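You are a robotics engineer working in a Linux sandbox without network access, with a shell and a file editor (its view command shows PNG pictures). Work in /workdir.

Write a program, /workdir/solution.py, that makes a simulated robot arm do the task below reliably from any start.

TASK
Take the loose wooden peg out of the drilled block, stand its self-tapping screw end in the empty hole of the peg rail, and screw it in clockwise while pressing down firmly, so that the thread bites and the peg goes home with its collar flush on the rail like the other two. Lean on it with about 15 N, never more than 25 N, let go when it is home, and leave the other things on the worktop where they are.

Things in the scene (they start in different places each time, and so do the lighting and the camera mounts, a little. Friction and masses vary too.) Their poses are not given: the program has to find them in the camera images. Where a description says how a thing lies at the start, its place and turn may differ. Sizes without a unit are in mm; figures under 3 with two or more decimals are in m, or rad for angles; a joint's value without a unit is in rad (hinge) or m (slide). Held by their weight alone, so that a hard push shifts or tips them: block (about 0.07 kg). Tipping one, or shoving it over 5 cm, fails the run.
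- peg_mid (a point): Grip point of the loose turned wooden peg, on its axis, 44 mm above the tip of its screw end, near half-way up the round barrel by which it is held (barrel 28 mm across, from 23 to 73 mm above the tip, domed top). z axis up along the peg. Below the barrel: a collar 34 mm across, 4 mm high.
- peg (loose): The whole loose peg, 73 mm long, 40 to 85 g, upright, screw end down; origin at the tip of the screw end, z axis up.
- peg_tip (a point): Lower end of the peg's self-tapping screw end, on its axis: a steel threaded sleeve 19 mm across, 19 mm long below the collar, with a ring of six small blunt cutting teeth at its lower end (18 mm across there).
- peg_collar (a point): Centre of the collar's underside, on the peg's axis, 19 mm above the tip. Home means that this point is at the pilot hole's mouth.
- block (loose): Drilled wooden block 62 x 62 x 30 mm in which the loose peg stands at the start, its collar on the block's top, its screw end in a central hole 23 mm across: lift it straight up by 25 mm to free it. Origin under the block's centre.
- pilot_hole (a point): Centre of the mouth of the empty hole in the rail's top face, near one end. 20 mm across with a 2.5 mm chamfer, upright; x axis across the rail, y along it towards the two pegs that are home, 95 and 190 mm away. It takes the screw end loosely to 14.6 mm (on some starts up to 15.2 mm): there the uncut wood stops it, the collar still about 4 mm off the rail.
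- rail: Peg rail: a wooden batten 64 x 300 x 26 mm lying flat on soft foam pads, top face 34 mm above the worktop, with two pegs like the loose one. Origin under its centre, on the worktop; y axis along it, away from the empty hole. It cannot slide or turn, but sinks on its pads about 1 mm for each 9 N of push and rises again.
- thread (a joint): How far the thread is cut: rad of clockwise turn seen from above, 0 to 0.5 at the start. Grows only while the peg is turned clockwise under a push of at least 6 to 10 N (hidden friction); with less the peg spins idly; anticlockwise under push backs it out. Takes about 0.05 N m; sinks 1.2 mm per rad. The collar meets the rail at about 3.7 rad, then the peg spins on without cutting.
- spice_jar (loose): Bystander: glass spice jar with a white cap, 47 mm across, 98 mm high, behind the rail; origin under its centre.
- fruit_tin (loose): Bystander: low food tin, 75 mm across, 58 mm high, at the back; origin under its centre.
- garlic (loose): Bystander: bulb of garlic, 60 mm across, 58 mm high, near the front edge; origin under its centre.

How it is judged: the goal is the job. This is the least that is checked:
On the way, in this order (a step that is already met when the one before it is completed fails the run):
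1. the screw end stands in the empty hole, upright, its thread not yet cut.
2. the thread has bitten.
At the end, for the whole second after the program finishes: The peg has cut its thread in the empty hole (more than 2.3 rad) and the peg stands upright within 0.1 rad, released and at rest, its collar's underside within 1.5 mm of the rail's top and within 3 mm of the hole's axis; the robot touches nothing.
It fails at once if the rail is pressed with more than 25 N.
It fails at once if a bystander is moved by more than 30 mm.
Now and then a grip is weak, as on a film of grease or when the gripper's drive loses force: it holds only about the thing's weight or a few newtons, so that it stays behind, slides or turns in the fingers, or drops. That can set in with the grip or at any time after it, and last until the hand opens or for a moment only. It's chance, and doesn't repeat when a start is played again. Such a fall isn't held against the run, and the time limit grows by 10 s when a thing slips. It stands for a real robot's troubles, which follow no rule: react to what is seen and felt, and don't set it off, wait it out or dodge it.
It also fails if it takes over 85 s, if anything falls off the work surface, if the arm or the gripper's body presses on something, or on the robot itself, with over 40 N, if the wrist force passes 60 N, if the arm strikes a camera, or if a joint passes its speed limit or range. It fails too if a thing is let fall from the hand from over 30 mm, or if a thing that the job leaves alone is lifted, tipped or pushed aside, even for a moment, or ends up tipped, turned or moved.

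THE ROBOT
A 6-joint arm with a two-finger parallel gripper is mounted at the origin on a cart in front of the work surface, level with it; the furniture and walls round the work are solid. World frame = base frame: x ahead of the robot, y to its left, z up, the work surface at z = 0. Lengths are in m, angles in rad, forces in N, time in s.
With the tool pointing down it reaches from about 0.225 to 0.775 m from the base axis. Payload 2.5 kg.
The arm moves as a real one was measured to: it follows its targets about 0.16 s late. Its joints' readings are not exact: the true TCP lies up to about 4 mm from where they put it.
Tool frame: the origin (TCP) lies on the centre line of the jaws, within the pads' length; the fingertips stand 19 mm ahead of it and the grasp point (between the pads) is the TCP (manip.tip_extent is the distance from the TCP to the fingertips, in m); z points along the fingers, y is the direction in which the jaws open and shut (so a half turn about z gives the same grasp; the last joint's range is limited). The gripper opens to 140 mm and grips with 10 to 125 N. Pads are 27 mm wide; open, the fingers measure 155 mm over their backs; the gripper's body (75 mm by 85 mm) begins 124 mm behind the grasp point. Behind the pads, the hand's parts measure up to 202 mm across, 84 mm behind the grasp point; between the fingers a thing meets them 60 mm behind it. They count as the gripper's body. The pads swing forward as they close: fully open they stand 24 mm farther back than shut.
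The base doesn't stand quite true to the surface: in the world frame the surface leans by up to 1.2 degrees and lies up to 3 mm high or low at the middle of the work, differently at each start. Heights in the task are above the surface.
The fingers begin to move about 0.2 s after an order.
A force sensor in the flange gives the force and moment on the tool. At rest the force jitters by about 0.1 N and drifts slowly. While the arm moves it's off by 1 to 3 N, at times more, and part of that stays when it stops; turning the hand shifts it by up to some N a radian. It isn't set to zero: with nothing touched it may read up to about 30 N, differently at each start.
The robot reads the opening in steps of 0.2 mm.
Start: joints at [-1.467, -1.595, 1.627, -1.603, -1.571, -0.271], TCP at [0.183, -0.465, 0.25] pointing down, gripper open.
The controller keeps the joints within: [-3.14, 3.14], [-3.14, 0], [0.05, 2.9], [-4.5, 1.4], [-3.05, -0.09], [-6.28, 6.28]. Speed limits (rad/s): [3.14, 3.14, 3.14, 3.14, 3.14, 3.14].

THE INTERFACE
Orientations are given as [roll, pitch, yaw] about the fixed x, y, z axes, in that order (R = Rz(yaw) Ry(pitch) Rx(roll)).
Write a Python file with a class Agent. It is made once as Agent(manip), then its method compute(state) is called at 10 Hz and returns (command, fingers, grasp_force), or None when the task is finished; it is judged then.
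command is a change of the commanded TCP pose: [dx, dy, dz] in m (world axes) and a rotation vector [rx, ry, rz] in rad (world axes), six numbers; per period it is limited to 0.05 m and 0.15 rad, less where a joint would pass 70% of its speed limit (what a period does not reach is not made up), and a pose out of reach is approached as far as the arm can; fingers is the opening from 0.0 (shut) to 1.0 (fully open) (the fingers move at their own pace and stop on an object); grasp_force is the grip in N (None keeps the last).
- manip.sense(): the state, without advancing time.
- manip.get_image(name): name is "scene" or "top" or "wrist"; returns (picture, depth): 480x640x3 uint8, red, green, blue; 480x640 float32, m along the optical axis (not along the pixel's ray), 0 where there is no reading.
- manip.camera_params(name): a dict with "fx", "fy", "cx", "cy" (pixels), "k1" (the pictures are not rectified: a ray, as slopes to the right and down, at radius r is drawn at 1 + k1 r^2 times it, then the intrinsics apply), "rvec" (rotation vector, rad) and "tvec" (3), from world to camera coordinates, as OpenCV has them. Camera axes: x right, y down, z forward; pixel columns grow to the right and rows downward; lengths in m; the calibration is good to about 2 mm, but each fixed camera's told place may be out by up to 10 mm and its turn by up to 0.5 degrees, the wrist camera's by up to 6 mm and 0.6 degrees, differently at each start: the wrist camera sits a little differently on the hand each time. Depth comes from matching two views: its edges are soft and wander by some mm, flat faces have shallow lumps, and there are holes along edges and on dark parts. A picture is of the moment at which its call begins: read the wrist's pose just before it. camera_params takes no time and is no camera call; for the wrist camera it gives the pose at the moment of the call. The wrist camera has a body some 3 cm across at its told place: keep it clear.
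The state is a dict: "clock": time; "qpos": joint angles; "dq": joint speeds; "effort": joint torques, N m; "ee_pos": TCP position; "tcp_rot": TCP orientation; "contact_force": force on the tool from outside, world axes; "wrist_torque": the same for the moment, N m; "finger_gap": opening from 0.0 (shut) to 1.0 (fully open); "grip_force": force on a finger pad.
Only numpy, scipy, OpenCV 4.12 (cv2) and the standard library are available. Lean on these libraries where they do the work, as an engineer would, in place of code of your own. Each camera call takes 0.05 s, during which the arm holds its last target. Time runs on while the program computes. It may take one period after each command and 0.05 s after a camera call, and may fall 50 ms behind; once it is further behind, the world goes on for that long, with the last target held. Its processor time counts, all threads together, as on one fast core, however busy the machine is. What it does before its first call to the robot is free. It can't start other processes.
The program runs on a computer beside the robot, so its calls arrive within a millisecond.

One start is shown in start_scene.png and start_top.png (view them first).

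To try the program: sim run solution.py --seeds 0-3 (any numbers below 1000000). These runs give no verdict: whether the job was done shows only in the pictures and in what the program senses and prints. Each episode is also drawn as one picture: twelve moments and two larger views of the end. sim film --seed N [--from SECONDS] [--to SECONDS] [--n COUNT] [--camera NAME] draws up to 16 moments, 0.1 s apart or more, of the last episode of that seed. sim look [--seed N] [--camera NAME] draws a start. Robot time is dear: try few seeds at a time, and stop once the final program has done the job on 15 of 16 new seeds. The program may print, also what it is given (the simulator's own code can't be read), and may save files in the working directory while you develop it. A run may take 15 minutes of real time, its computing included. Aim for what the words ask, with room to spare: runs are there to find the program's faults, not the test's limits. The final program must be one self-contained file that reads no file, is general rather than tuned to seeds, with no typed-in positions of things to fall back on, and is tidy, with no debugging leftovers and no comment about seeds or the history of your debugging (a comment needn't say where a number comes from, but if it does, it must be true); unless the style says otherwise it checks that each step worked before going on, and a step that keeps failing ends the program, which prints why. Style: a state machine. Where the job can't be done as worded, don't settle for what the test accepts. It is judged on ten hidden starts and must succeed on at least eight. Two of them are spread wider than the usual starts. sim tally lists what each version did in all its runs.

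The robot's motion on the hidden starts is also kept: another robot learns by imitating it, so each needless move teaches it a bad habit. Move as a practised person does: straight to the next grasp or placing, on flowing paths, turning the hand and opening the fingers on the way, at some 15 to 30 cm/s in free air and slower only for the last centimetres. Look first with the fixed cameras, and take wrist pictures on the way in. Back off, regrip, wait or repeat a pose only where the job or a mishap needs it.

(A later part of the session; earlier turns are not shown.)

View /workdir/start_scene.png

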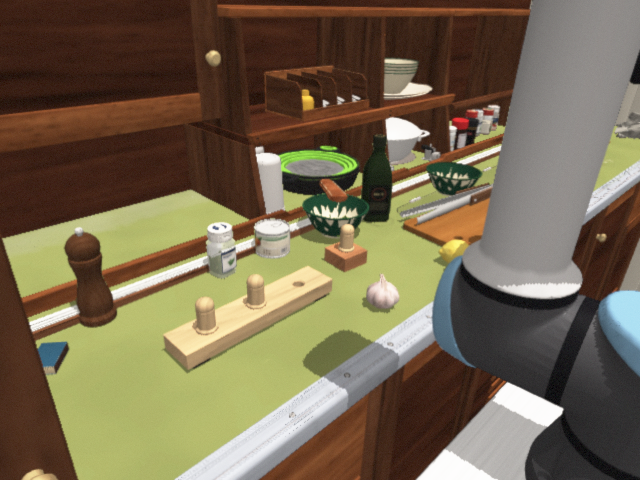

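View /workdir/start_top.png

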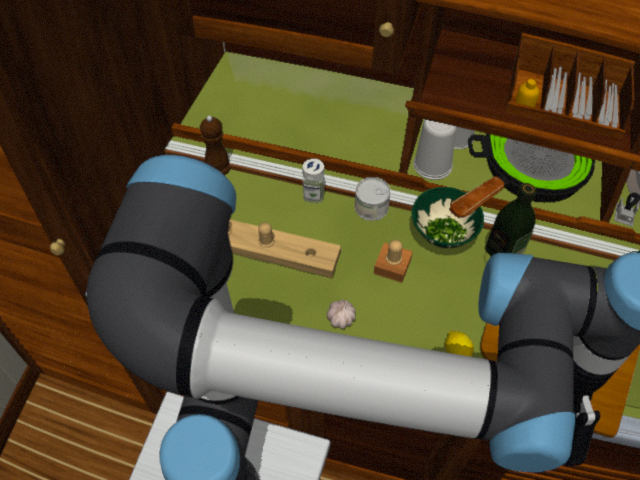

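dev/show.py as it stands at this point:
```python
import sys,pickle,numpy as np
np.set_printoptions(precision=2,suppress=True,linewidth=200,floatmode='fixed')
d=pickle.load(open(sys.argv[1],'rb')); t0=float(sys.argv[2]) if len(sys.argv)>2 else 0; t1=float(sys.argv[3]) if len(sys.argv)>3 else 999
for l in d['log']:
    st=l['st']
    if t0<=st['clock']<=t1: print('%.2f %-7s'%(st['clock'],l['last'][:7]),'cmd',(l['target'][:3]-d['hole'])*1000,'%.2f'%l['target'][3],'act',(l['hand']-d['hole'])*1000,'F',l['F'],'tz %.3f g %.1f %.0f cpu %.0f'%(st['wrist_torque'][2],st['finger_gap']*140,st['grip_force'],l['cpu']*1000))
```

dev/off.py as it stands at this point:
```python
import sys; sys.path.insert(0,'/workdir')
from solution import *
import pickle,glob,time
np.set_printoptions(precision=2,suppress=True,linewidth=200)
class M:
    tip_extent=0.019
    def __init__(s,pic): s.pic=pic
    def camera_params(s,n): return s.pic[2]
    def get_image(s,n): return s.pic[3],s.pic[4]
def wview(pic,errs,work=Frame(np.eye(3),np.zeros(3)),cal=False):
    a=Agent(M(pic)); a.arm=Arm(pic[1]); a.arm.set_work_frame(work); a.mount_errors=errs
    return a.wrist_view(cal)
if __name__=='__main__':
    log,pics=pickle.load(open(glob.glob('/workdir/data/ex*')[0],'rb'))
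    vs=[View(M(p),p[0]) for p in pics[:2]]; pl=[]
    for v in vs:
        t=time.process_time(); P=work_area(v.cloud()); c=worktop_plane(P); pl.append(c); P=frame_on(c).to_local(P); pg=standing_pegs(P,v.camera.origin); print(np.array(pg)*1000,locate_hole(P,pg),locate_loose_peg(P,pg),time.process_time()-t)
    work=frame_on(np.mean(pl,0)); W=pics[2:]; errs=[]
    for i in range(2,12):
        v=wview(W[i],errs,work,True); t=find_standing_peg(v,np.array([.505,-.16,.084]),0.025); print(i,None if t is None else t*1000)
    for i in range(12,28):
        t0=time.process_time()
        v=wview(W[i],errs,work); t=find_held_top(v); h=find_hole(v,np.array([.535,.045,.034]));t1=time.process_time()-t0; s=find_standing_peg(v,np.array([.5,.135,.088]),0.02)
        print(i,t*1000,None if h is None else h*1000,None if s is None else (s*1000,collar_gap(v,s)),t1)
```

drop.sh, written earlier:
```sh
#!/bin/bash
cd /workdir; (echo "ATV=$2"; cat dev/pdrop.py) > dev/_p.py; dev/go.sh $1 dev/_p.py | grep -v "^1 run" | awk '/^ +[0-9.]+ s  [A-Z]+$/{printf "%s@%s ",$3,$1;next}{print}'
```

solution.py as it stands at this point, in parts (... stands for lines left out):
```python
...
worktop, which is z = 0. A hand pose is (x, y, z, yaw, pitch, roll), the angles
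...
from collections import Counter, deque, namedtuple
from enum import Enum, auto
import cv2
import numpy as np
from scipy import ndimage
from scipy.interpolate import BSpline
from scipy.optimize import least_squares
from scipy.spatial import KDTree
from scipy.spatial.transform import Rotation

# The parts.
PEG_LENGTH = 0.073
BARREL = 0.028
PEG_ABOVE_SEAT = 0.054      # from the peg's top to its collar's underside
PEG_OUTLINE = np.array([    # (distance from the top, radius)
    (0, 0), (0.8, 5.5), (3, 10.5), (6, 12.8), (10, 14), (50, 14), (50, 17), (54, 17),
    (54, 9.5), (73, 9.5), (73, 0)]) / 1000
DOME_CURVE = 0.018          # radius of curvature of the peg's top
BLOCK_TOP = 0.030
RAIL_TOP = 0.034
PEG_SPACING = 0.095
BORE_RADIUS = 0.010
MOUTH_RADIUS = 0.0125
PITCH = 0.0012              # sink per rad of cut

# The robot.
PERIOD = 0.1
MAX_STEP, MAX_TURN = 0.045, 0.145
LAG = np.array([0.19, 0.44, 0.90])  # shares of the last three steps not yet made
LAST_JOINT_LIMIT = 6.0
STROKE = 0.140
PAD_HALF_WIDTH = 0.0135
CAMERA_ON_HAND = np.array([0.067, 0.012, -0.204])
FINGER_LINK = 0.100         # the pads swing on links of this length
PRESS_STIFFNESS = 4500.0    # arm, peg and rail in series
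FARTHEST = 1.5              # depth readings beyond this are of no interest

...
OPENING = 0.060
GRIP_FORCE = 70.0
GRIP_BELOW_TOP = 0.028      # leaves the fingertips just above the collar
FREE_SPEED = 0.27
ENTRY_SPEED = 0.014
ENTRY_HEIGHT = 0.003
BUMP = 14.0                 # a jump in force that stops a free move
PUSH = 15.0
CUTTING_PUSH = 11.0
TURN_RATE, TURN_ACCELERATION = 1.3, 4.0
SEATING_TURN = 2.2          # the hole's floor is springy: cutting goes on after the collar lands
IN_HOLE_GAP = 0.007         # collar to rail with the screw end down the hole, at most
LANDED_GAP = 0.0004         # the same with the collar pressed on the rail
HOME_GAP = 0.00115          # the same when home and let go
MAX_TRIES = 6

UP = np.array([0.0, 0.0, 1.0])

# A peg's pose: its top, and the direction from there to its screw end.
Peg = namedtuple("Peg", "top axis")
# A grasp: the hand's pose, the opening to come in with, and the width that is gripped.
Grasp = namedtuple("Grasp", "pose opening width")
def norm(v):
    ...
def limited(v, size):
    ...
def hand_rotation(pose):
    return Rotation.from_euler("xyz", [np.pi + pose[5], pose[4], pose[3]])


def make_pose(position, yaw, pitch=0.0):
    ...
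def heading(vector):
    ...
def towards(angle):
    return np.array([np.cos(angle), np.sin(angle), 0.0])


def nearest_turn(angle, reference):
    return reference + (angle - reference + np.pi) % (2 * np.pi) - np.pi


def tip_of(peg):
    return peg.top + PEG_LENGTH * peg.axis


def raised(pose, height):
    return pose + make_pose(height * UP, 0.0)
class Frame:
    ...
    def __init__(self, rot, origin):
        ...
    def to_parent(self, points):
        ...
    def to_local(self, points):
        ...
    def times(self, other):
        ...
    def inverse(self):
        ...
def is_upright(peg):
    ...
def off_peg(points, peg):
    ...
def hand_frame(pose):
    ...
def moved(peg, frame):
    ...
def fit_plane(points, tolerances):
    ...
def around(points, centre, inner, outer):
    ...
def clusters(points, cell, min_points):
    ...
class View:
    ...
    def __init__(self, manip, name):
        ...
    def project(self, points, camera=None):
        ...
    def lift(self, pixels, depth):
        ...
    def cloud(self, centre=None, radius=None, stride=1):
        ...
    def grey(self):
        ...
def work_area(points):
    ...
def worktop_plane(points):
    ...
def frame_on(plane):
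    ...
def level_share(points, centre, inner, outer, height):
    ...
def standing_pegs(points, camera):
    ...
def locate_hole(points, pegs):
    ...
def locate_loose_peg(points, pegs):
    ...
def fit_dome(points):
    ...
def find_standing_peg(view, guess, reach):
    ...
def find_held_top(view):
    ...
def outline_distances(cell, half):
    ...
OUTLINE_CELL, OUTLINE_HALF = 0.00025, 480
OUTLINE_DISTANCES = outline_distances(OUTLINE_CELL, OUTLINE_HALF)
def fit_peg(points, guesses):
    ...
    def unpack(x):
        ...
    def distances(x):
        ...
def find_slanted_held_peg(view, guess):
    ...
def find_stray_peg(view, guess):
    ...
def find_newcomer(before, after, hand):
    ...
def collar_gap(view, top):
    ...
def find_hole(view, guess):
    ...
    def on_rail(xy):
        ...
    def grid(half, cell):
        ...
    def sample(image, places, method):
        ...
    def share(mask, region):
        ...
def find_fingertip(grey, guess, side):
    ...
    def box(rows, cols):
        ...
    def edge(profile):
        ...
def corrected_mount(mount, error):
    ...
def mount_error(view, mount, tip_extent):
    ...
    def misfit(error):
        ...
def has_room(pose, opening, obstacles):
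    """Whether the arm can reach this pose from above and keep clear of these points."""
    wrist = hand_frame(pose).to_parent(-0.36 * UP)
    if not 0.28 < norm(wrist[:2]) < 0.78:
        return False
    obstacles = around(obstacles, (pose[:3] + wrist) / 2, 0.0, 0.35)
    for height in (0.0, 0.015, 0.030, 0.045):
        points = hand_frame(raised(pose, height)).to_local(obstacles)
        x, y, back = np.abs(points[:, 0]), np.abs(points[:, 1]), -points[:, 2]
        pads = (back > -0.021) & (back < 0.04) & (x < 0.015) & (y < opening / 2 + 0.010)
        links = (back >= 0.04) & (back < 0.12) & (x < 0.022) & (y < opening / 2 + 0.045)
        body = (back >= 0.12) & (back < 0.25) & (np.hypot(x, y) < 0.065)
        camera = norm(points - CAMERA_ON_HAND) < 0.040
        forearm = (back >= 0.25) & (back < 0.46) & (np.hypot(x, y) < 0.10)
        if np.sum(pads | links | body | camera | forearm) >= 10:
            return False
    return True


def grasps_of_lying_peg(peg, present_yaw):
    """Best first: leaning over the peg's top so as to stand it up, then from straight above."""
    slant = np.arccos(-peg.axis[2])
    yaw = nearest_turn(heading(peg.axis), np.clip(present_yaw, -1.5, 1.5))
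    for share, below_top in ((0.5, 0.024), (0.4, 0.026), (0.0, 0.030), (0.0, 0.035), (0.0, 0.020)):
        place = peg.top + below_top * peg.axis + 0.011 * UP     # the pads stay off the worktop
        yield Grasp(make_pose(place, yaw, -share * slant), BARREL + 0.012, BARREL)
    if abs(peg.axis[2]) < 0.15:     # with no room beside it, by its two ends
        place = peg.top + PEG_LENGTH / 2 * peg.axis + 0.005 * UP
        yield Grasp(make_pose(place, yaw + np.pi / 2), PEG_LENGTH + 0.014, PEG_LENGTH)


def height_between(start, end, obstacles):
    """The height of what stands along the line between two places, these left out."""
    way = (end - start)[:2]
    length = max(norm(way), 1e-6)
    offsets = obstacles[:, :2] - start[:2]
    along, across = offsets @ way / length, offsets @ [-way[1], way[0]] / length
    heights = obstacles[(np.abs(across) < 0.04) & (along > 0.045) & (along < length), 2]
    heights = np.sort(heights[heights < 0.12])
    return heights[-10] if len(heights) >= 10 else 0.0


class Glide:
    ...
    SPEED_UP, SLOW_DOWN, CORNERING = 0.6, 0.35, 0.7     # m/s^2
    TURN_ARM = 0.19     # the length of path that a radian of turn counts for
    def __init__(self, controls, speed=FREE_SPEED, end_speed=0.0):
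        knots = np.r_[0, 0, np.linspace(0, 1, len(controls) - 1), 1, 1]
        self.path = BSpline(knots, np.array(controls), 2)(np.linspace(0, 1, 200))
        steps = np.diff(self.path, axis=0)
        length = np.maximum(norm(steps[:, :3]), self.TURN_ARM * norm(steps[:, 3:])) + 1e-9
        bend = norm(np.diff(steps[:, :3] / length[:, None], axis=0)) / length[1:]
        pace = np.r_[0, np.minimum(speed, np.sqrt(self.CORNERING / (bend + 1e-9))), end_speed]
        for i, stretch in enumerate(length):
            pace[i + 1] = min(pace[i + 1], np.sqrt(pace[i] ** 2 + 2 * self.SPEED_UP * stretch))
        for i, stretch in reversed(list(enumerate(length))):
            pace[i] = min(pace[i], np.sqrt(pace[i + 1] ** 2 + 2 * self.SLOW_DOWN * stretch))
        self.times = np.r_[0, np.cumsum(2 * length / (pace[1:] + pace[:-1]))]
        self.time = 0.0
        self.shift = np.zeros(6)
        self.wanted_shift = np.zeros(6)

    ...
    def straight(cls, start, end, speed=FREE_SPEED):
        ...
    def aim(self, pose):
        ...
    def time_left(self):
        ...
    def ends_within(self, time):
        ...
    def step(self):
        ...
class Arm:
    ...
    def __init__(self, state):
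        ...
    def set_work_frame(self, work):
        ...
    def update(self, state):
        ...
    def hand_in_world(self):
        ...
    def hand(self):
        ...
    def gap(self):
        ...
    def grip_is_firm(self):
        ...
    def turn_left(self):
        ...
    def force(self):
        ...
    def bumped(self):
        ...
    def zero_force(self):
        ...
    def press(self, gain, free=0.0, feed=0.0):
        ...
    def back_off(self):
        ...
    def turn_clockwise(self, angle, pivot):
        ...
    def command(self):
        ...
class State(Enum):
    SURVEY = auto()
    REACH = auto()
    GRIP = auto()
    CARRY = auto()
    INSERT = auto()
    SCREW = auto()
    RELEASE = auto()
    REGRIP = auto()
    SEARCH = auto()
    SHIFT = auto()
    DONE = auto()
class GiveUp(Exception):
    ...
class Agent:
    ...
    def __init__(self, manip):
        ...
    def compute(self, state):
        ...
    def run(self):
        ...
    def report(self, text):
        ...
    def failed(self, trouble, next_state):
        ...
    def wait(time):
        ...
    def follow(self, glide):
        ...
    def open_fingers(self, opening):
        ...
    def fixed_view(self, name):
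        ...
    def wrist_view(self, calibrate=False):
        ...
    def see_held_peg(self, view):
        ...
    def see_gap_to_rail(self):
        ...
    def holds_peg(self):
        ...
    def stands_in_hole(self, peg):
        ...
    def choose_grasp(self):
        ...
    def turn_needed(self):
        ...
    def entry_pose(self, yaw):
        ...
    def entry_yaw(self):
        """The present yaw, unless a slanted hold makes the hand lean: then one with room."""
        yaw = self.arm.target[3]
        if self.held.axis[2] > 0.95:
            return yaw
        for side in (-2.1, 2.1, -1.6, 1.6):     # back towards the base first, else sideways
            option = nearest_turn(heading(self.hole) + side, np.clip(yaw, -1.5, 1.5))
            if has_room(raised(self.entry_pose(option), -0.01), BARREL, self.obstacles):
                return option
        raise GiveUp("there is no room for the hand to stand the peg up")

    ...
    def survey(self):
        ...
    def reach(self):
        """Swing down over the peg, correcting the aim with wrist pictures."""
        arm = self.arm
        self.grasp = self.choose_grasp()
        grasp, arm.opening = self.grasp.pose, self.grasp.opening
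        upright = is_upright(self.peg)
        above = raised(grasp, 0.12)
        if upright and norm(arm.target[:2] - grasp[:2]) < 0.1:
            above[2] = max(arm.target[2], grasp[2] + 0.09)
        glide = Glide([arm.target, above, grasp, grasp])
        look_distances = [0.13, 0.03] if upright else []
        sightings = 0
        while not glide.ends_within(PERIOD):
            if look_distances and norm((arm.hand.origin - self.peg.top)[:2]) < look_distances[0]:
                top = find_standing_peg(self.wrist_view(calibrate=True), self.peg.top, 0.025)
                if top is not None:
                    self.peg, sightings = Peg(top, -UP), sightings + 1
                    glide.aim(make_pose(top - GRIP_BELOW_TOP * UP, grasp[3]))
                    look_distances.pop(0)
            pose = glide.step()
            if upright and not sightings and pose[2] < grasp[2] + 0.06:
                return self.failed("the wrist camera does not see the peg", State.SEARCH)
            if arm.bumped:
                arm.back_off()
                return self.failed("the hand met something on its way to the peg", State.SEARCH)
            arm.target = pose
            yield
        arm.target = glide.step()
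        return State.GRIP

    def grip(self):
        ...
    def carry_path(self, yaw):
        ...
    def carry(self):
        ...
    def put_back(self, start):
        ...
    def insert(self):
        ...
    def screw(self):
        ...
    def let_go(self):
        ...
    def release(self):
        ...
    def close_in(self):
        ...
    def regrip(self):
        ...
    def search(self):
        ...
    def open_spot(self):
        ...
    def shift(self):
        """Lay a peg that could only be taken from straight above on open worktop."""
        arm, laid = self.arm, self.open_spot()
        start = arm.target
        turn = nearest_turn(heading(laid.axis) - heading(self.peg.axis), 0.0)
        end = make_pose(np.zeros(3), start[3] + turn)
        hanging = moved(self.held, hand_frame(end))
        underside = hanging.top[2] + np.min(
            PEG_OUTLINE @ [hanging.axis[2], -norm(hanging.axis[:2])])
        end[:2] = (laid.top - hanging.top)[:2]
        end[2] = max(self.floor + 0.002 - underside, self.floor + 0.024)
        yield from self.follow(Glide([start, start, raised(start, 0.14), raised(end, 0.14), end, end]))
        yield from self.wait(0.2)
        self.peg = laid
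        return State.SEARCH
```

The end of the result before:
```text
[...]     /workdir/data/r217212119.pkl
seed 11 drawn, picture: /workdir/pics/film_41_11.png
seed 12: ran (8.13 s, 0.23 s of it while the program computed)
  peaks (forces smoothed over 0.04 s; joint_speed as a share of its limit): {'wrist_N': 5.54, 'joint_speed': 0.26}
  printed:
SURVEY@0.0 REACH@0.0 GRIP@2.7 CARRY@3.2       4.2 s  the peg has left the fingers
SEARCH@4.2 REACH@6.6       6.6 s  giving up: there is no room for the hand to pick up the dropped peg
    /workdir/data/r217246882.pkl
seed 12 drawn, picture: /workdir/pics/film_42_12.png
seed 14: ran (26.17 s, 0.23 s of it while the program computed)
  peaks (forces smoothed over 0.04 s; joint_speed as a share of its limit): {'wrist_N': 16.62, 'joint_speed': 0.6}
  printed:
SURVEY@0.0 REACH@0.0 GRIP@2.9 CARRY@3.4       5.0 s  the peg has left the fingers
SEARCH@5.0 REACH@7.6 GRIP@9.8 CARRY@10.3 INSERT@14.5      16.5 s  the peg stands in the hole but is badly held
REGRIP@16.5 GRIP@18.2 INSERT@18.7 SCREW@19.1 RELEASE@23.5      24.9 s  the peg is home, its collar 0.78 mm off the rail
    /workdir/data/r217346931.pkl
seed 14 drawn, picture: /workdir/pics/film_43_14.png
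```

```bash
cd /workdir/dev; python3 show.py ../data/r217212119.pkl 16 31 | awk 'NR%3==0'| cut -c1-140; python3 - <<'E'
import pickle
d=pickle.load(open('../data/r217212119.pkl','rb'))
print([(round(l['st']['clock'],1),round(l['st']['qpos'][5],2)) for l in d['log'][::10]])
E
```

View /workdir/pics/film_41_11.png

View /workdir/pics/film_42_12.png

```text
16.24 INSERT  cmd [-3.95 -9.12 29.20] -2.04 act [-3.86 -9.10 32.40] F [ 0.21 -0.89  1.02] tz -0.041 g 26.3 27 cpu 3
16.54 INSERT  cmd [-3.99 -9.13 27.23] -2.04 act [-3.65 -9.09 29.13] F [-2.78 -1.28  8.46] tz 0.390 g 26.3 30 cpu 0
16.89 REGRIP  cmd [-4.04 -9.14 29.76] -2.04 act [-3.54 -9.03 28.14] F [-3.05 -0.26 11.74] tz 0.567 g 26.6 27 cpu 1
17.24 REGRIP  cmd [-3.78 -8.68 29.76] -1.99 act [-4.09 -9.09 29.65] F [ 0.01 -0.16 -0.25] tz -0.092 g 60.0 0 cpu 2
17.54 REGRIP  cmd [-2.40 -6.30 29.78] -1.78 act [-3.93 -8.24 29.14] F [ 0.83 -0.54 -0.58] tz -0.068 g 60.0 0 cpu 0
17.84 REGRIP  cmd [-0.77 -3.47 29.79] -1.52 act [-3.00 -5.39 28.31] F [ 1.87 -0.90  1.25] tz -0.097 g 60.0 0 cpu 1
18.14 REGRIP  cmd [ 0.20 -1.79 29.80] -1.37 act [-1.22 -2.90 28.86] F [ 1.35 -0.35  2.08] tz -0.055 g 60.0 0 cpu 0
18.44 REGRIP  cmd [ 0.47 -1.32 29.81] -1.32 act [ 0.07 -1.49 29.56] F [1.61 0.69 0.70] tz -0.046 g 60.0 0 cpu 1
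18.74 GRIP    cmd [ 0.47 -1.32 29.81] -1.32 act [ 0.43 -1.23 29.78] F [1.94 1.27 1.53] tz -0.015 g 60.0 0 cpu 1
19.04 INSERT  cmd [ 0.47 -1.32 28.41] -1.32 act [ 0.50 -1.31 29.85] F [-0.31  0.43  1.23] tz -0.025 g 25.7 68 cpu 2
19.34 INSERT  cmd [ 0.44 -1.31 26.72] -1.32 act [ 0.65 -1.36 28.17] F [-2.69  0.44  9.87] tz -0.034 g 25.7 69 cpu 0
19.69 SCREW   cmd [ 0.43 -1.31 26.01] -1.56 act [ 1.05 -1.40 27.47] F [-1.13  0.25 13.02] tz -0.032 g 25.7 69 cpu 0
19.99 SCREW   cmd [ 0.42 -1.31 25.54] -1.95 act [ 1.18 -1.28 26.96] F [-2.63  2.12 15.30] tz -0.017 g 25.7 69 cpu 0
20.29 SCREW   cmd [ 0.40 -1.30 25.45] -2.34 act [ 1.16 -1.22 26.58] F [-3.78  2.26 17.58] tz -0.030 g 25.7 70 cpu 2
20.59 SCREW   cmd [ 0.39 -1.29 25.10] -2.73 act [ 1.16 -1.17 26.47] F [-3.64  3.36 15.23] tz -0.050 g 25.7 70 cpu 0
20.89 SCREW   cmd [ 0.39 -1.27 24.76] -3.12 act [ 1.18 -1.16 26.14] F [-4.22  3.11 15.62] tz -0.033 g 25.7 70 cpu 0
21.19 SCREW   cmd [ 0.39 -1.25 24.67] -3.51 act [ 1.22 -1.16 25.88] F [-1.10  4.35 17.52] tz -0.027 g 25.7 70 cpu 0
21.49 SCREW   cmd [ 0.40 -1.24 24.55] -3.90 act [ 1.25 -1.16 25.71] F [-1.72  4.00 15.47] tz -0.015 g 25.7 70 cpu 0
21.79 SCREW   cmd [ 0.39 -1.24 24.44] -4.29 act [ 1.27 -1.17 25.69] F [-1.78  4.89 15.77] tz 0.004 g 25.7 70 cpu 59
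22.14 SCREW   cmd [ 0.34 -1.25 24.17] -4.68 act [ 1.29 -1.21 25.53] F [-0.95  4.20 16.51] tz 0.026 g 25.7 70 cpu 0
22.44 SCREW   cmd [ 0.28 -1.24 23.72] -5.07 act [ 1.29 -1.26 25.27] F [ 0.96  4.38 15.06] tz 0.060 g 25.7 70 cpu 0
22.74 SCREW   cmd [ 0.23 -1.21 23.69] -5.46 act [ 1.27 -1.29 24.91] F [-0.02  2.90 15.46] tz 0.074 g 25.7 70 cpu 0
23.09 SCREW   cmd [ 0.22 -1.20 23.55] -5.85 act [ 1.24 -1.29 24.95] F [ 2.55  2.23 15.94] tz 0.082 g 25.7 70 cpu 1
23.39 SCREW   cmd [ 0.22 -1.20 23.44] -6.24 act [ 1.24 -1.33 24.70] F [ 1.85  1.59 15.64] tz 0.087 g 25.7 70 cpu 0
23.69 REGRIP  cmd [ 0.22 -1.20 26.80] -6.50 act [ 1.13 -1.75 24.65] F [ 1.46  5.91 15.51] tz 0.095 g 25.7 69 cpu 71
24.04 REGRIP  cmd [ 0.22 -1.20 26.80] -6.49 act [-1.16 -7.82 26.48] F [ 2.11  0.20 -0.11] tz 0.050 g 47.9 0 cpu 41
24.39 REGRIP  cmd [ 0.25 -1.15 26.86] -6.25 act [-1.35 -8.37 26.73] F [ 2.06  1.32 -0.56] tz 0.063 g 60.0 0 cpu 0
24.69 REGRIP  cmd [ 0.30 -1.07 26.96] -5.83 act [-1.30 -8.32 26.81] F [ 0.92  0.19 -0.41] tz 0.050 g 60.0 0 cpu 0
24.99 REGRIP  cmd [ 0.35 -0.98 27.07] -5.40 act [-1.25 -8.24 26.91] F [ 1.56  1.54 -0.55] tz 0.060 g 60.0 0 cpu 0
25.29 REGRIP  cmd [ 0.40 -0.89 27.17] -4.98 act [-1.19 -8.16 27.02] F [ 1.25  1.48 -0.43] tz 0.060 g 60.0 0 cpu 0
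25.59 REGRIP  cmd [ 0.46 -0.81 27.27] -4.55 act [-1.14 -8.06 27.12] F [1.53 3.40 0.48] tz 0.037 g 60.0 0 cpu 0
25.89 REGRIP  cmd [ 0.51 -0.72 27.38] -4.12 act [-1.09 -7.97 27.22] F [ 0.45  3.80 -0.27] tz 0.009 g 60.0 0 cpu 2
26.19 REGRIP  cmd [ 0.56 -0.64 27.48] -3.70 act [-1.04 -7.90 27.33] F [ 1.13  3.50 -0.43] tz -0.021 g 60.0 0 cpu 0
26.49 REGRIP  cmd [ 0.61 -0.55 27.58] -3.27 act [-0.99 -7.82 27.42] F [0.33 3.19 1.45] tz -0.061 g 60.0 0 cpu 0
26.79 REGRIP  cmd [ 0.67 -0.46 27.69] -2.85 act [-0.93 -7.72 27.53] F [0.32 2.68 0.06] tz -0.069 g 60.0 0 cpu 1
27.09 REGRIP  cmd [ 0.71 -0.39 27.78] -2.46 act [-0.88 -7.64 27.64] F [-0.06  1.05 -0.28] tz -0.074 g 60.0 0 cpu 0
27.39 REGRIP  cmd [ 0.74 -0.34 27.83] -2.24 act [-0.84 -7.57 27.72] F [-1.53  1.70 -1.25] tz -0.069 g 60.0 0 cpu 0
27.69 REGRIP  cmd [ 0.75 -0.33 27.85] -2.19 act [-0.82 -7.52 27.77] F [-0.74  1.14 -0.07] tz -0.077 g 60.0 0 cpu 0
27.99 GRIP    cmd [ 0.75 -0.33 27.85] -2.19 act [-0.81 -7.52 27.78] F [-0.83  1.13  0.00] tz -0.080 g 60.0 0 cpu 0
28.29 INSERT  cmd [ 0.60 -0.26 26.45] -2.19 act [-1.33 -7.10 27.59] F [-5.38  2.79  3.79] tz -0.051 g 25.7 68 cpu 1
28.59 REGRIP  cmd [ 0.25 -0.09 28.50] -2.19 act [-1.32 -7.00 26.25] F [-8.36  3.17 12.70] tz -0.056 g 25.7 68 cpu 143
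28.94 REGRIP  cmd [-0.27 -0.91 27.84] -2.18 act [-1.28 -7.24 28.10] F [ 0.02 -0.39  0.11] tz -0.090 g 48.0 0 cpu 30
29.29 GRIP    cmd [-0.27 -0.91 27.84] -2.18 act [-1.77 -7.98 27.85] F [-0.31 -0.26  0.27] tz -0.090 g 60.0 0 cpu 0
29.59 GRIP    cmd [-0.27 -0.91 27.84] -2.18 act [-1.83 -8.09 27.78] F [-0.00 -0.08  0.01] tz -0.072 g 37.7 0 cpu 1
29.89 INSERT  cmd [-0.62 -0.73 25.51] -2.18 act [-2.18 -7.75 26.92] F [-5.82  2.66  8.60] tz -0.060 g 25.7 68 cpu 0
30.24 REGRIP  cmd [-0.62 -0.73 28.30] -2.18 act [-2.33 -7.64 27.25] F [-3.56  2.10  3.61] tz -0.065 g 25.7 68 cpu 0
30.59 GRIP    cmd [ 0.11 -1.04 27.86] -2.16 act [-1.83 -8.09 28.01] F [ 0.39  0.62 -0.37] tz -0.070 g 60.0 0 cpu 0
30.89 GRIP    cmd [ 0.11 -1.04 27.86] -2.16 act [-1.46 -8.22 27.80] F [ 0.73  0.60 -0.01] tz -0.081 g 60.0 0 cpu 0
[(0.0, np.float64(-0.27)), (1.2, np.float64(-0.84)), (2.3, np.float64(-1.58)), (3.3, np.float64(-1.59)), (4.4, np.float64(-1.42)), (5.4, np.float64(-1.32)), (6.5, np.float64(-1.34)), (7.6, np.float64(-0.84)), (8.6, np.float64(0.9)), (9.6, np.float64(1.65)), (10.8, np.float64(1.65)), (12.3, np.float64(1.46)), (13.8, np.float64(1.2)), (15.0, np.float64(1.21)), (16.0, np.float64(1.21)), (17.1, np.float64(1.21)), (18.1, np.float64(1.17)), (19.1, np.float64(1.13)), (20.2, np.float64(1.69)), (21.2, np.float64(2.99)), (22.2, np.float64(4.29)), (23.3, np.float64(5.6)), (24.4, np.float64(6.23)), (25.4, np.float64(4.98)), (26.4, np.float64(3.56)), (27.4, np.float64(2.21)), (28.4, np.float64(1.97)), (29.5, np.float64(1.96)), (30.6, np.float64(1.96)), (31.6, np.float64(1.95))]
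```

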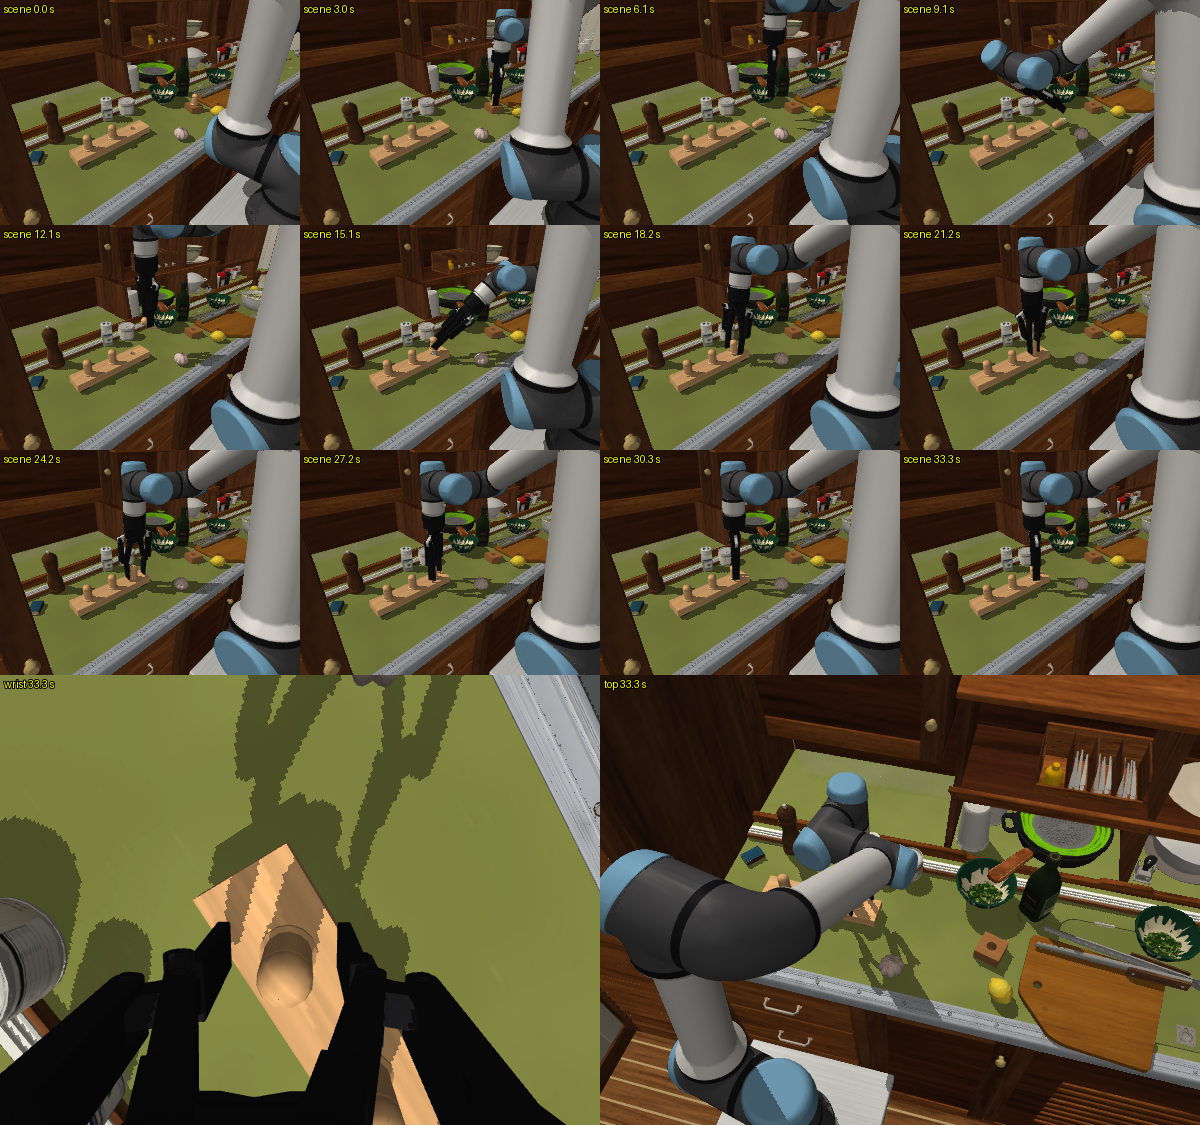

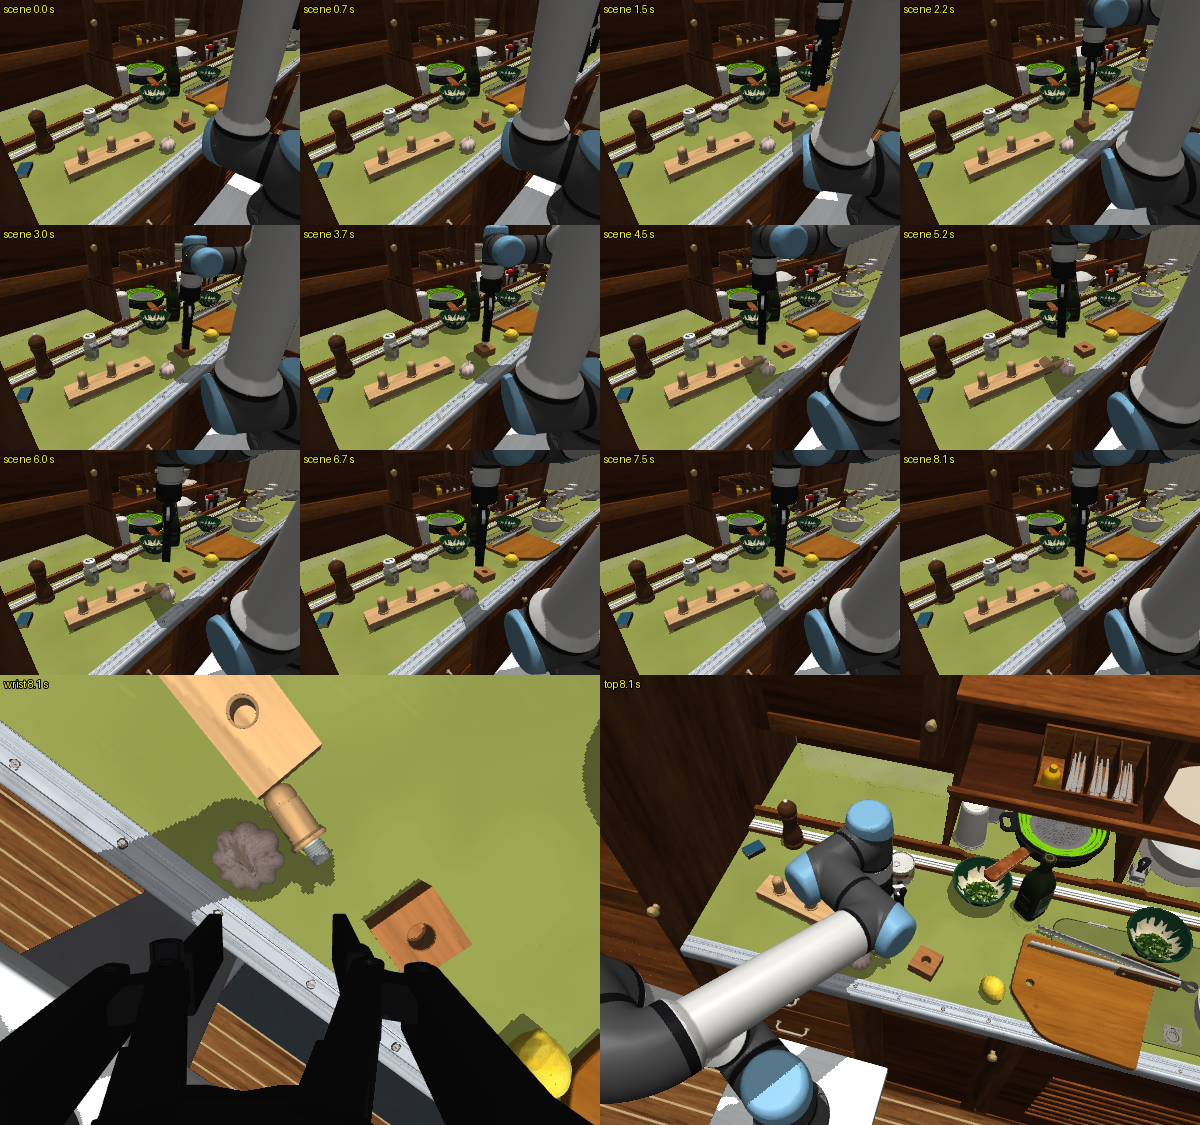

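```bash
cd /workdir/dev; cat > v6.py <<'E'
from off import *
d=pickle.load(open(sys.argv[1],'rb')); work=Frame(*d['work']); errs=[]
W=[p for p in d['pics'] if p[0]=='wrist']
for p in W[:2]: wview(p,errs,work,True)
v=wview(W[-1],errs,work)
h=v.hand; g=h.origin+0.06*h.rot[:,0]; g[2]=0.025
peg,floor,nb=find_stray_peg(v,g); print(peg,floor,len(nb))
for gr in grasps_of_lying_peg(peg,1.0):
    pose,opening=gr.pose,gr.opening
    for height in (0,0.015,0.03):
        points = hand_frame(raised(pose, height)).to_local(nb)
        x, y, back = np.abs(points[:, 0]), np.abs(points[:, 1]), -points[:, 2]
        pads = (back > -0.021) & (back < 0.04) & (x < 0.015) & (y < opening / 2 + 0.010)
        links = (back >= 0.04) & (back < 0.12) & (x < 0.022) & (y < opening / 2 + 0.045)
        print(pose[4].round(2),height,pads.sum(),links.sum(),(np.percentile(points[pads,1],[0,20,80,100])*1000) if pads.any() else '')
E
python3 v6.py ../data/r217246882.pkl
```

```text
Peg(top=array([ 0.43, -0.01,  0.01]), axis=array([-0.29, -0.95,  0.08])) -0.0011127179187656044 4315
-0.83 0 265 0 [-29.8  -16.32  23.7   29.87]
-0.83 0.015 95 0 [20.82 23.69 28.88 29.95]
-0.83 0.03 28 0 [23.95 25.89 28.97 29.91]
-0.66 0 95 0 [-14.29  21.99  28.25  29.91]
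-0.66 0.015 99 0 [20.82 23.67 28.63 29.91]
-0.66 0.03 32 0 [24.23 26.17 28.98 29.91]
-0.0 0 109 0 [20.76 23.12 28.76 29.91]
-0.0 0.015 95 0 [20.82 23.42 28.62 29.91]
-0.0 0.03 30 0 [24.99 27.15 29.26 29.91]
-0.0 0 121 0 [20.76 23.46 28.53 29.95]
-0.0 0.015 108 0 [20.82 23.73 28.59 29.95]
-0.0 0.03 31 0 [26.47 27.52 29.5  29.95]
-0.0 0 67 0 [20.76 23.22 28.98 29.91]
-0.0 0.015 57 0 [20.82 23.22 28.87 29.91]
-0.0 0.03 23 0 [24.99 26.53 28.97 29.91]
0.0 0 279 13 [-53.47 -49.62 -38.52 -34.53]
0.0 0.015 279 13 [-53.47 -49.62 -38.52 -34.53]
0.0 0.03 274 13 [-53.47 -49.62 -38.64 -34.53]
```

```bash
cd /workdir; rm data/r*.pkl; python3 - <<'E'
s=open('solution.py').read()
def rep(a,b,new):
    global s
    i=s.index(a); j=s.index(b,i); s=s[:i]+new+s[j:]
def sub(a,b):
    global s
    assert s.count(a)==1,(a,s.count(a)); s=s.replace(a,b)
sub("LAST_JOINT_LIMIT = 6.0\n","LAST_JOINT_LIMIT = 5.7      # short of the real one, as the targets run ahead of the joint\nWRIST_BEHIND_TCP = 0.36\n")
sub("to_parent(-0.36 * UP)","to_parent(-WRIST_BEHIND_TCP * UP)")
sub("MAX_TRIES = 6","MAX_TRIES = 8")
sub("BARREL = 0.028\n","BARREL, SLEEVE = 0.028, 0.019   # diameters\n")
sub('''def tip_of(peg):''','''def handy_yaw(angle, present):
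    """The same yaw, by whole turns near the present one and well within the wrist's range."""
    return nearest_turn(angle, np.clip(present, -1.5, 1.5))


def tip_of(peg):''')
sub("yaw = nearest_turn(heading(peg.axis), np.clip(present_yaw, -1.5, 1.5))","yaw = handy_yaw(heading(peg.axis), present_yaw)")
sub("option = nearest_turn(heading(self.hole) + side, np.clip(yaw, -1.5, 1.5))","option = handy_yaw(heading(self.hole) + side, yaw)")
rep("    if abs(peg.axis[2]) < 0.15: ","def height_between",'''    if abs(peg.axis[2]) < 0.15:     # with no room beside the barrel: by the sleeve, or end to end
        place = peg.top + 0.069 * peg.axis + 0.007 * UP
        yield Grasp(make_pose(place, yaw), SLEEVE + 0.012, SLEEVE)
        place = peg.top + PEG_LENGTH / 2 * peg.axis + 0.005 * UP
        yield Grasp(make_pose(place, handy_yaw(yaw + np.pi / 2, present_yaw)),
                    PEG_LENGTH + 0.014, PEG_LENGTH)


''')
sub('''        length = np.maximum(norm(steps[:, :3]), self.TURN_ARM * norm(steps[:, 3:])) + 1e-9
''','''        wrist = self.path[:, :3] + hand_rotation(self.path).apply(-WRIST_BEHIND_TCP * UP)
        length = 1e-9 + np.max([norm(steps[:, :3]), norm(np.diff(wrist, axis=0)),
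                                self.TURN_ARM * norm(steps[:, 3:])], axis=0)
''')
sub('''[np.pi + pose[5], pose[4], pose[3]])''','''pose[..., :2:-1] + [np.pi, 0.0, 0.0])''')
rep("        above = raised(grasp, 0.12)\n","        look_distances =",'''        if not upright:
            glide = Glide([arm.target, raised(grasp, 0.14), raised(grasp, 0.06), grasp])
        elif norm(arm.target[:2] - grasp[:2]) < 0.1:
            glide = Glide([arm.target, raised(grasp, 0.10), raised(grasp, 0.02), grasp])
        else:
            glide = Glide([arm.target, raised(grasp, 0.12), grasp, grasp])
''')
rep("        turn = nearest_turn(heading(laid.axis)","        hanging =",'''        yaw = start[3] + heading(laid.axis) - heading(self.peg.axis)
        end = make_pose(np.zeros(3), handy_yaw(yaw, start[3]))
''')
sub('''        yield from self.follow(Glide([start, start, raised(start, 0.14), raised(end, 0.14), end, end]))
''','''        controls = [start, start, raised(start, 0.14), raised(end, 0.14), end, end]
        yield from self.follow(Glide(controls))
''')
open('solution.py','w').write(s)
E
cd dev; ./drop.sh 12 0.682; ./drop.sh 16-19 0.85;  ./drop.sh 20-22 1.35
```

```text
seed 12: ran (16.32 s, 0.17 s of it while the program computed)
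  peaks (forces smoothed over 0.04 s; joint_speed as a share of its limit): {'wrist_N': 15.43, 'joint_speed': 0.41}
  printed:
SURVEY@0.0 REACH@0.0 GRIP@2.8 CARRY@3.3       4.0 s  the peg slid in the fingers
REGRIP@4.0 GRIP@5.1 CARRY@5.6 INSERT@7.6 SCREW@9.5 RELEASE@13.7      15.0 s  the peg is home, its collar 0.95 mm off the rail
    /workdir/data/r217488610.pkl
seed 12 drawn, picture: /workdir/pics/film_44_12.png
seed 16: ran (30.11 s, 0.51 s of it while the program computed)
  peaks (forces smoothed over 0.04 s; joint_speed as a share of its limit): {'wrist_N': 15.48, 'joint_speed': 0.58}
  printed:
SURVEY@0.0 REACH@0.0 GRIP@2.8 CARRY@3.3       4.5 s  the peg has left the fingers
SEARCH@4.5       6.9 s  the lost peg is not found
SEARCH@6.9       8.6 s  the lost peg is not found
SEARCH@8.6 REACH@9.7 GRIP@13.3 CARRY@13.8 INSERT@17.9      20.2 s  the peg stands in the hole but is badly held
REGRIP@20.2 GRIP@22.6 INSERT@23.1 SCREW@23.5 RELEASE@27.5      28.8 s  the peg is home, its collar 0.77 mm off the rail
    /workdir/data/r217638058.pkl
seed 17: ran (18.81 s, 0.36 s of it while the program computed)
  peaks (forces smoothed over 0.04 s; joint_speed as a share of its limit): {'wrist_N': 6.48, 'joint_speed': 0.47}
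  printed:
SURVEY@0.0 REACH@0.0 GRIP@2.7 CARRY@3.2       4.5 s  the peg has left the fingers
SEARCH@4.5 REACH@6.8 GRIP@10.0 SHIFT@10.5 SEARCH@12.8 REACH@15.5 GRIP@17.0 SHIFT@17.5      17.5 s  giving up: there is no open spot on the worktop for the dropped peg
    /workdir/data/r217573206.pkl
seed 18: ran (36.46 s, 0.76 s of it while the program computed)
  peaks (forces smoothed over 0.04 s; joint_speed as a share of its limit): {'wrist_N': 5.41, 'joint_speed': 0.45}
  printed:
SURVEY@0.0 REACH@0.0 GRIP@3.0 CARRY@3.5       4.8 s  the peg has left the fingers
SEARCH@4.8 REACH@8.5 GRIP@11.2 SHIFT@11.7 SEARCH@15.6 REACH@18.4 GRIP@19.9 SHIFT@20.4 SEARCH@23.1 REACH@25.6 GRIP@27.3 SHIFT@27.8 SEARCH@30.3 REACH@33.2 GRIP@34.7 SHIFT@35.2      35.2 s  giving up: there is no open spot on the worktop for the dropped peg
    /workdir/data/r217641856.pkl
seed 19: ran (33.33 s, 0.38 s of it while the program computed)
  peaks (forces smoothed over 0.04 s; joint_speed as a share of its limit): {'wrist_N': 16.13, 'joint_speed': 0.6}
  printed:
SURVEY@0.0 REACH@0.0 GRIP@3.0 CARRY@3.5       4.6 s  the peg has left the fingers
SEARCH@4.6 REACH@7.3 GRIP@11.0 CARRY@11.5 INSERT@15.3      17.4 s  the peg stands in the hole but is badly held
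REGRIP@17.4 GRIP@19.7 INSERT@20.2 SCREW@20.6      24.2 s  the wrist is at the end of its turn
REGRIP@24.2 GRIP@27.8 INSERT@28.3 SCREW@28.7 RELEASE@30.7      32.0 s  the peg is home, its collar 0.84 mm off the rail
    /workdir/data/r217623343.pkl
seed 16 drawn, picture: /workdir/pics/film_48_16.png
seed 17 drawn, picture: /workdir/pics/film_48_17.png
seed 18 drawn, picture: /workdir/pics/film_48_18.png
seed 19 drawn, picture: /workdir/pics/film_48_19.png
4 run
seed 20: ran (45.43 s, 1.02 s of it while the program computed)
  peaks (forces smoothed over 0.04 s; joint_speed as a share of its limit): {'wrist_N': 6.81, 'joint_speed': 0.47}
  printed:
SURVEY@0.0 REACH@0.0 GRIP@3.0 CARRY@3.5       5.1 s  the peg has left the fingers
SEARCH@5.1 REACH@7.8 GRIP@11.2 SHIFT@11.7 SEARCH@14.0 REACH@17.3 GRIP@19.1 SHIFT@19.6 SEARCH@23.4 REACH@26.4 GRIP@27.8 SHIFT@28.3 SEARCH@32.3 REACH@35.1 GRIP@36.5 SHIFT@37.0 SEARCH@39.4 REACH@42.2 GRIP@43.6 SHIFT@44.1      44.1 s  giving up: there is no open spot on the worktop for the dropped peg
    /workdir/data/r217800474.pkl
seed 21: ran (22.54 s, 0.39 s of it while the program computed)
  peaks (forces smoothed over 0.04 s; joint_speed as a share of its limit): {'wrist_N': 4.37, 'joint_speed': 0.47}
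  printed:
SURVEY@0.0 REACH@0.0 GRIP@2.9 CARRY@3.4       5.1 s  the peg has left the fingers
SEARCH@5.1 REACH@7.4 GRIP@10.8 SHIFT@11.3 SEARCH@15.5      18.2 s  the lost peg is not found
SEARCH@18.2 REACH@19.3 GRIP@20.7 SHIFT@21.2      21.2 s  giving up: there is no open spot on the worktop for the dropped peg
    /workdir/data/r217740085.pkl
seed 22: ran (15.7 s, 0.15 s of it while the program computed)
  peaks (forces smoothed over 0.04 s; joint_speed as a share of its limit): {'wrist_N': 17.15, 'joint_speed': 0.41}
  printed:
SURVEY@0.0 REACH@0.0 GRIP@3.0 CARRY@3.5       4.2 s  the peg slid in the fingers
REGRIP@4.2 GRIP@5.2 CARRY@5.7 INSERT@7.3 SCREW@9.2 RELEASE@13.1      14.4 s  the peg is home, its collar 0.86 mm off the rail
    /workdir/data/r217751130.pkl
seed 20 drawn, picture: /workdir/pics/film_51_20.png
seed 21 drawn, picture: /workdir/pics/film_51_21.png
seed 22 drawn, picture: /workdir/pics/film_51_22.png
3 run
```

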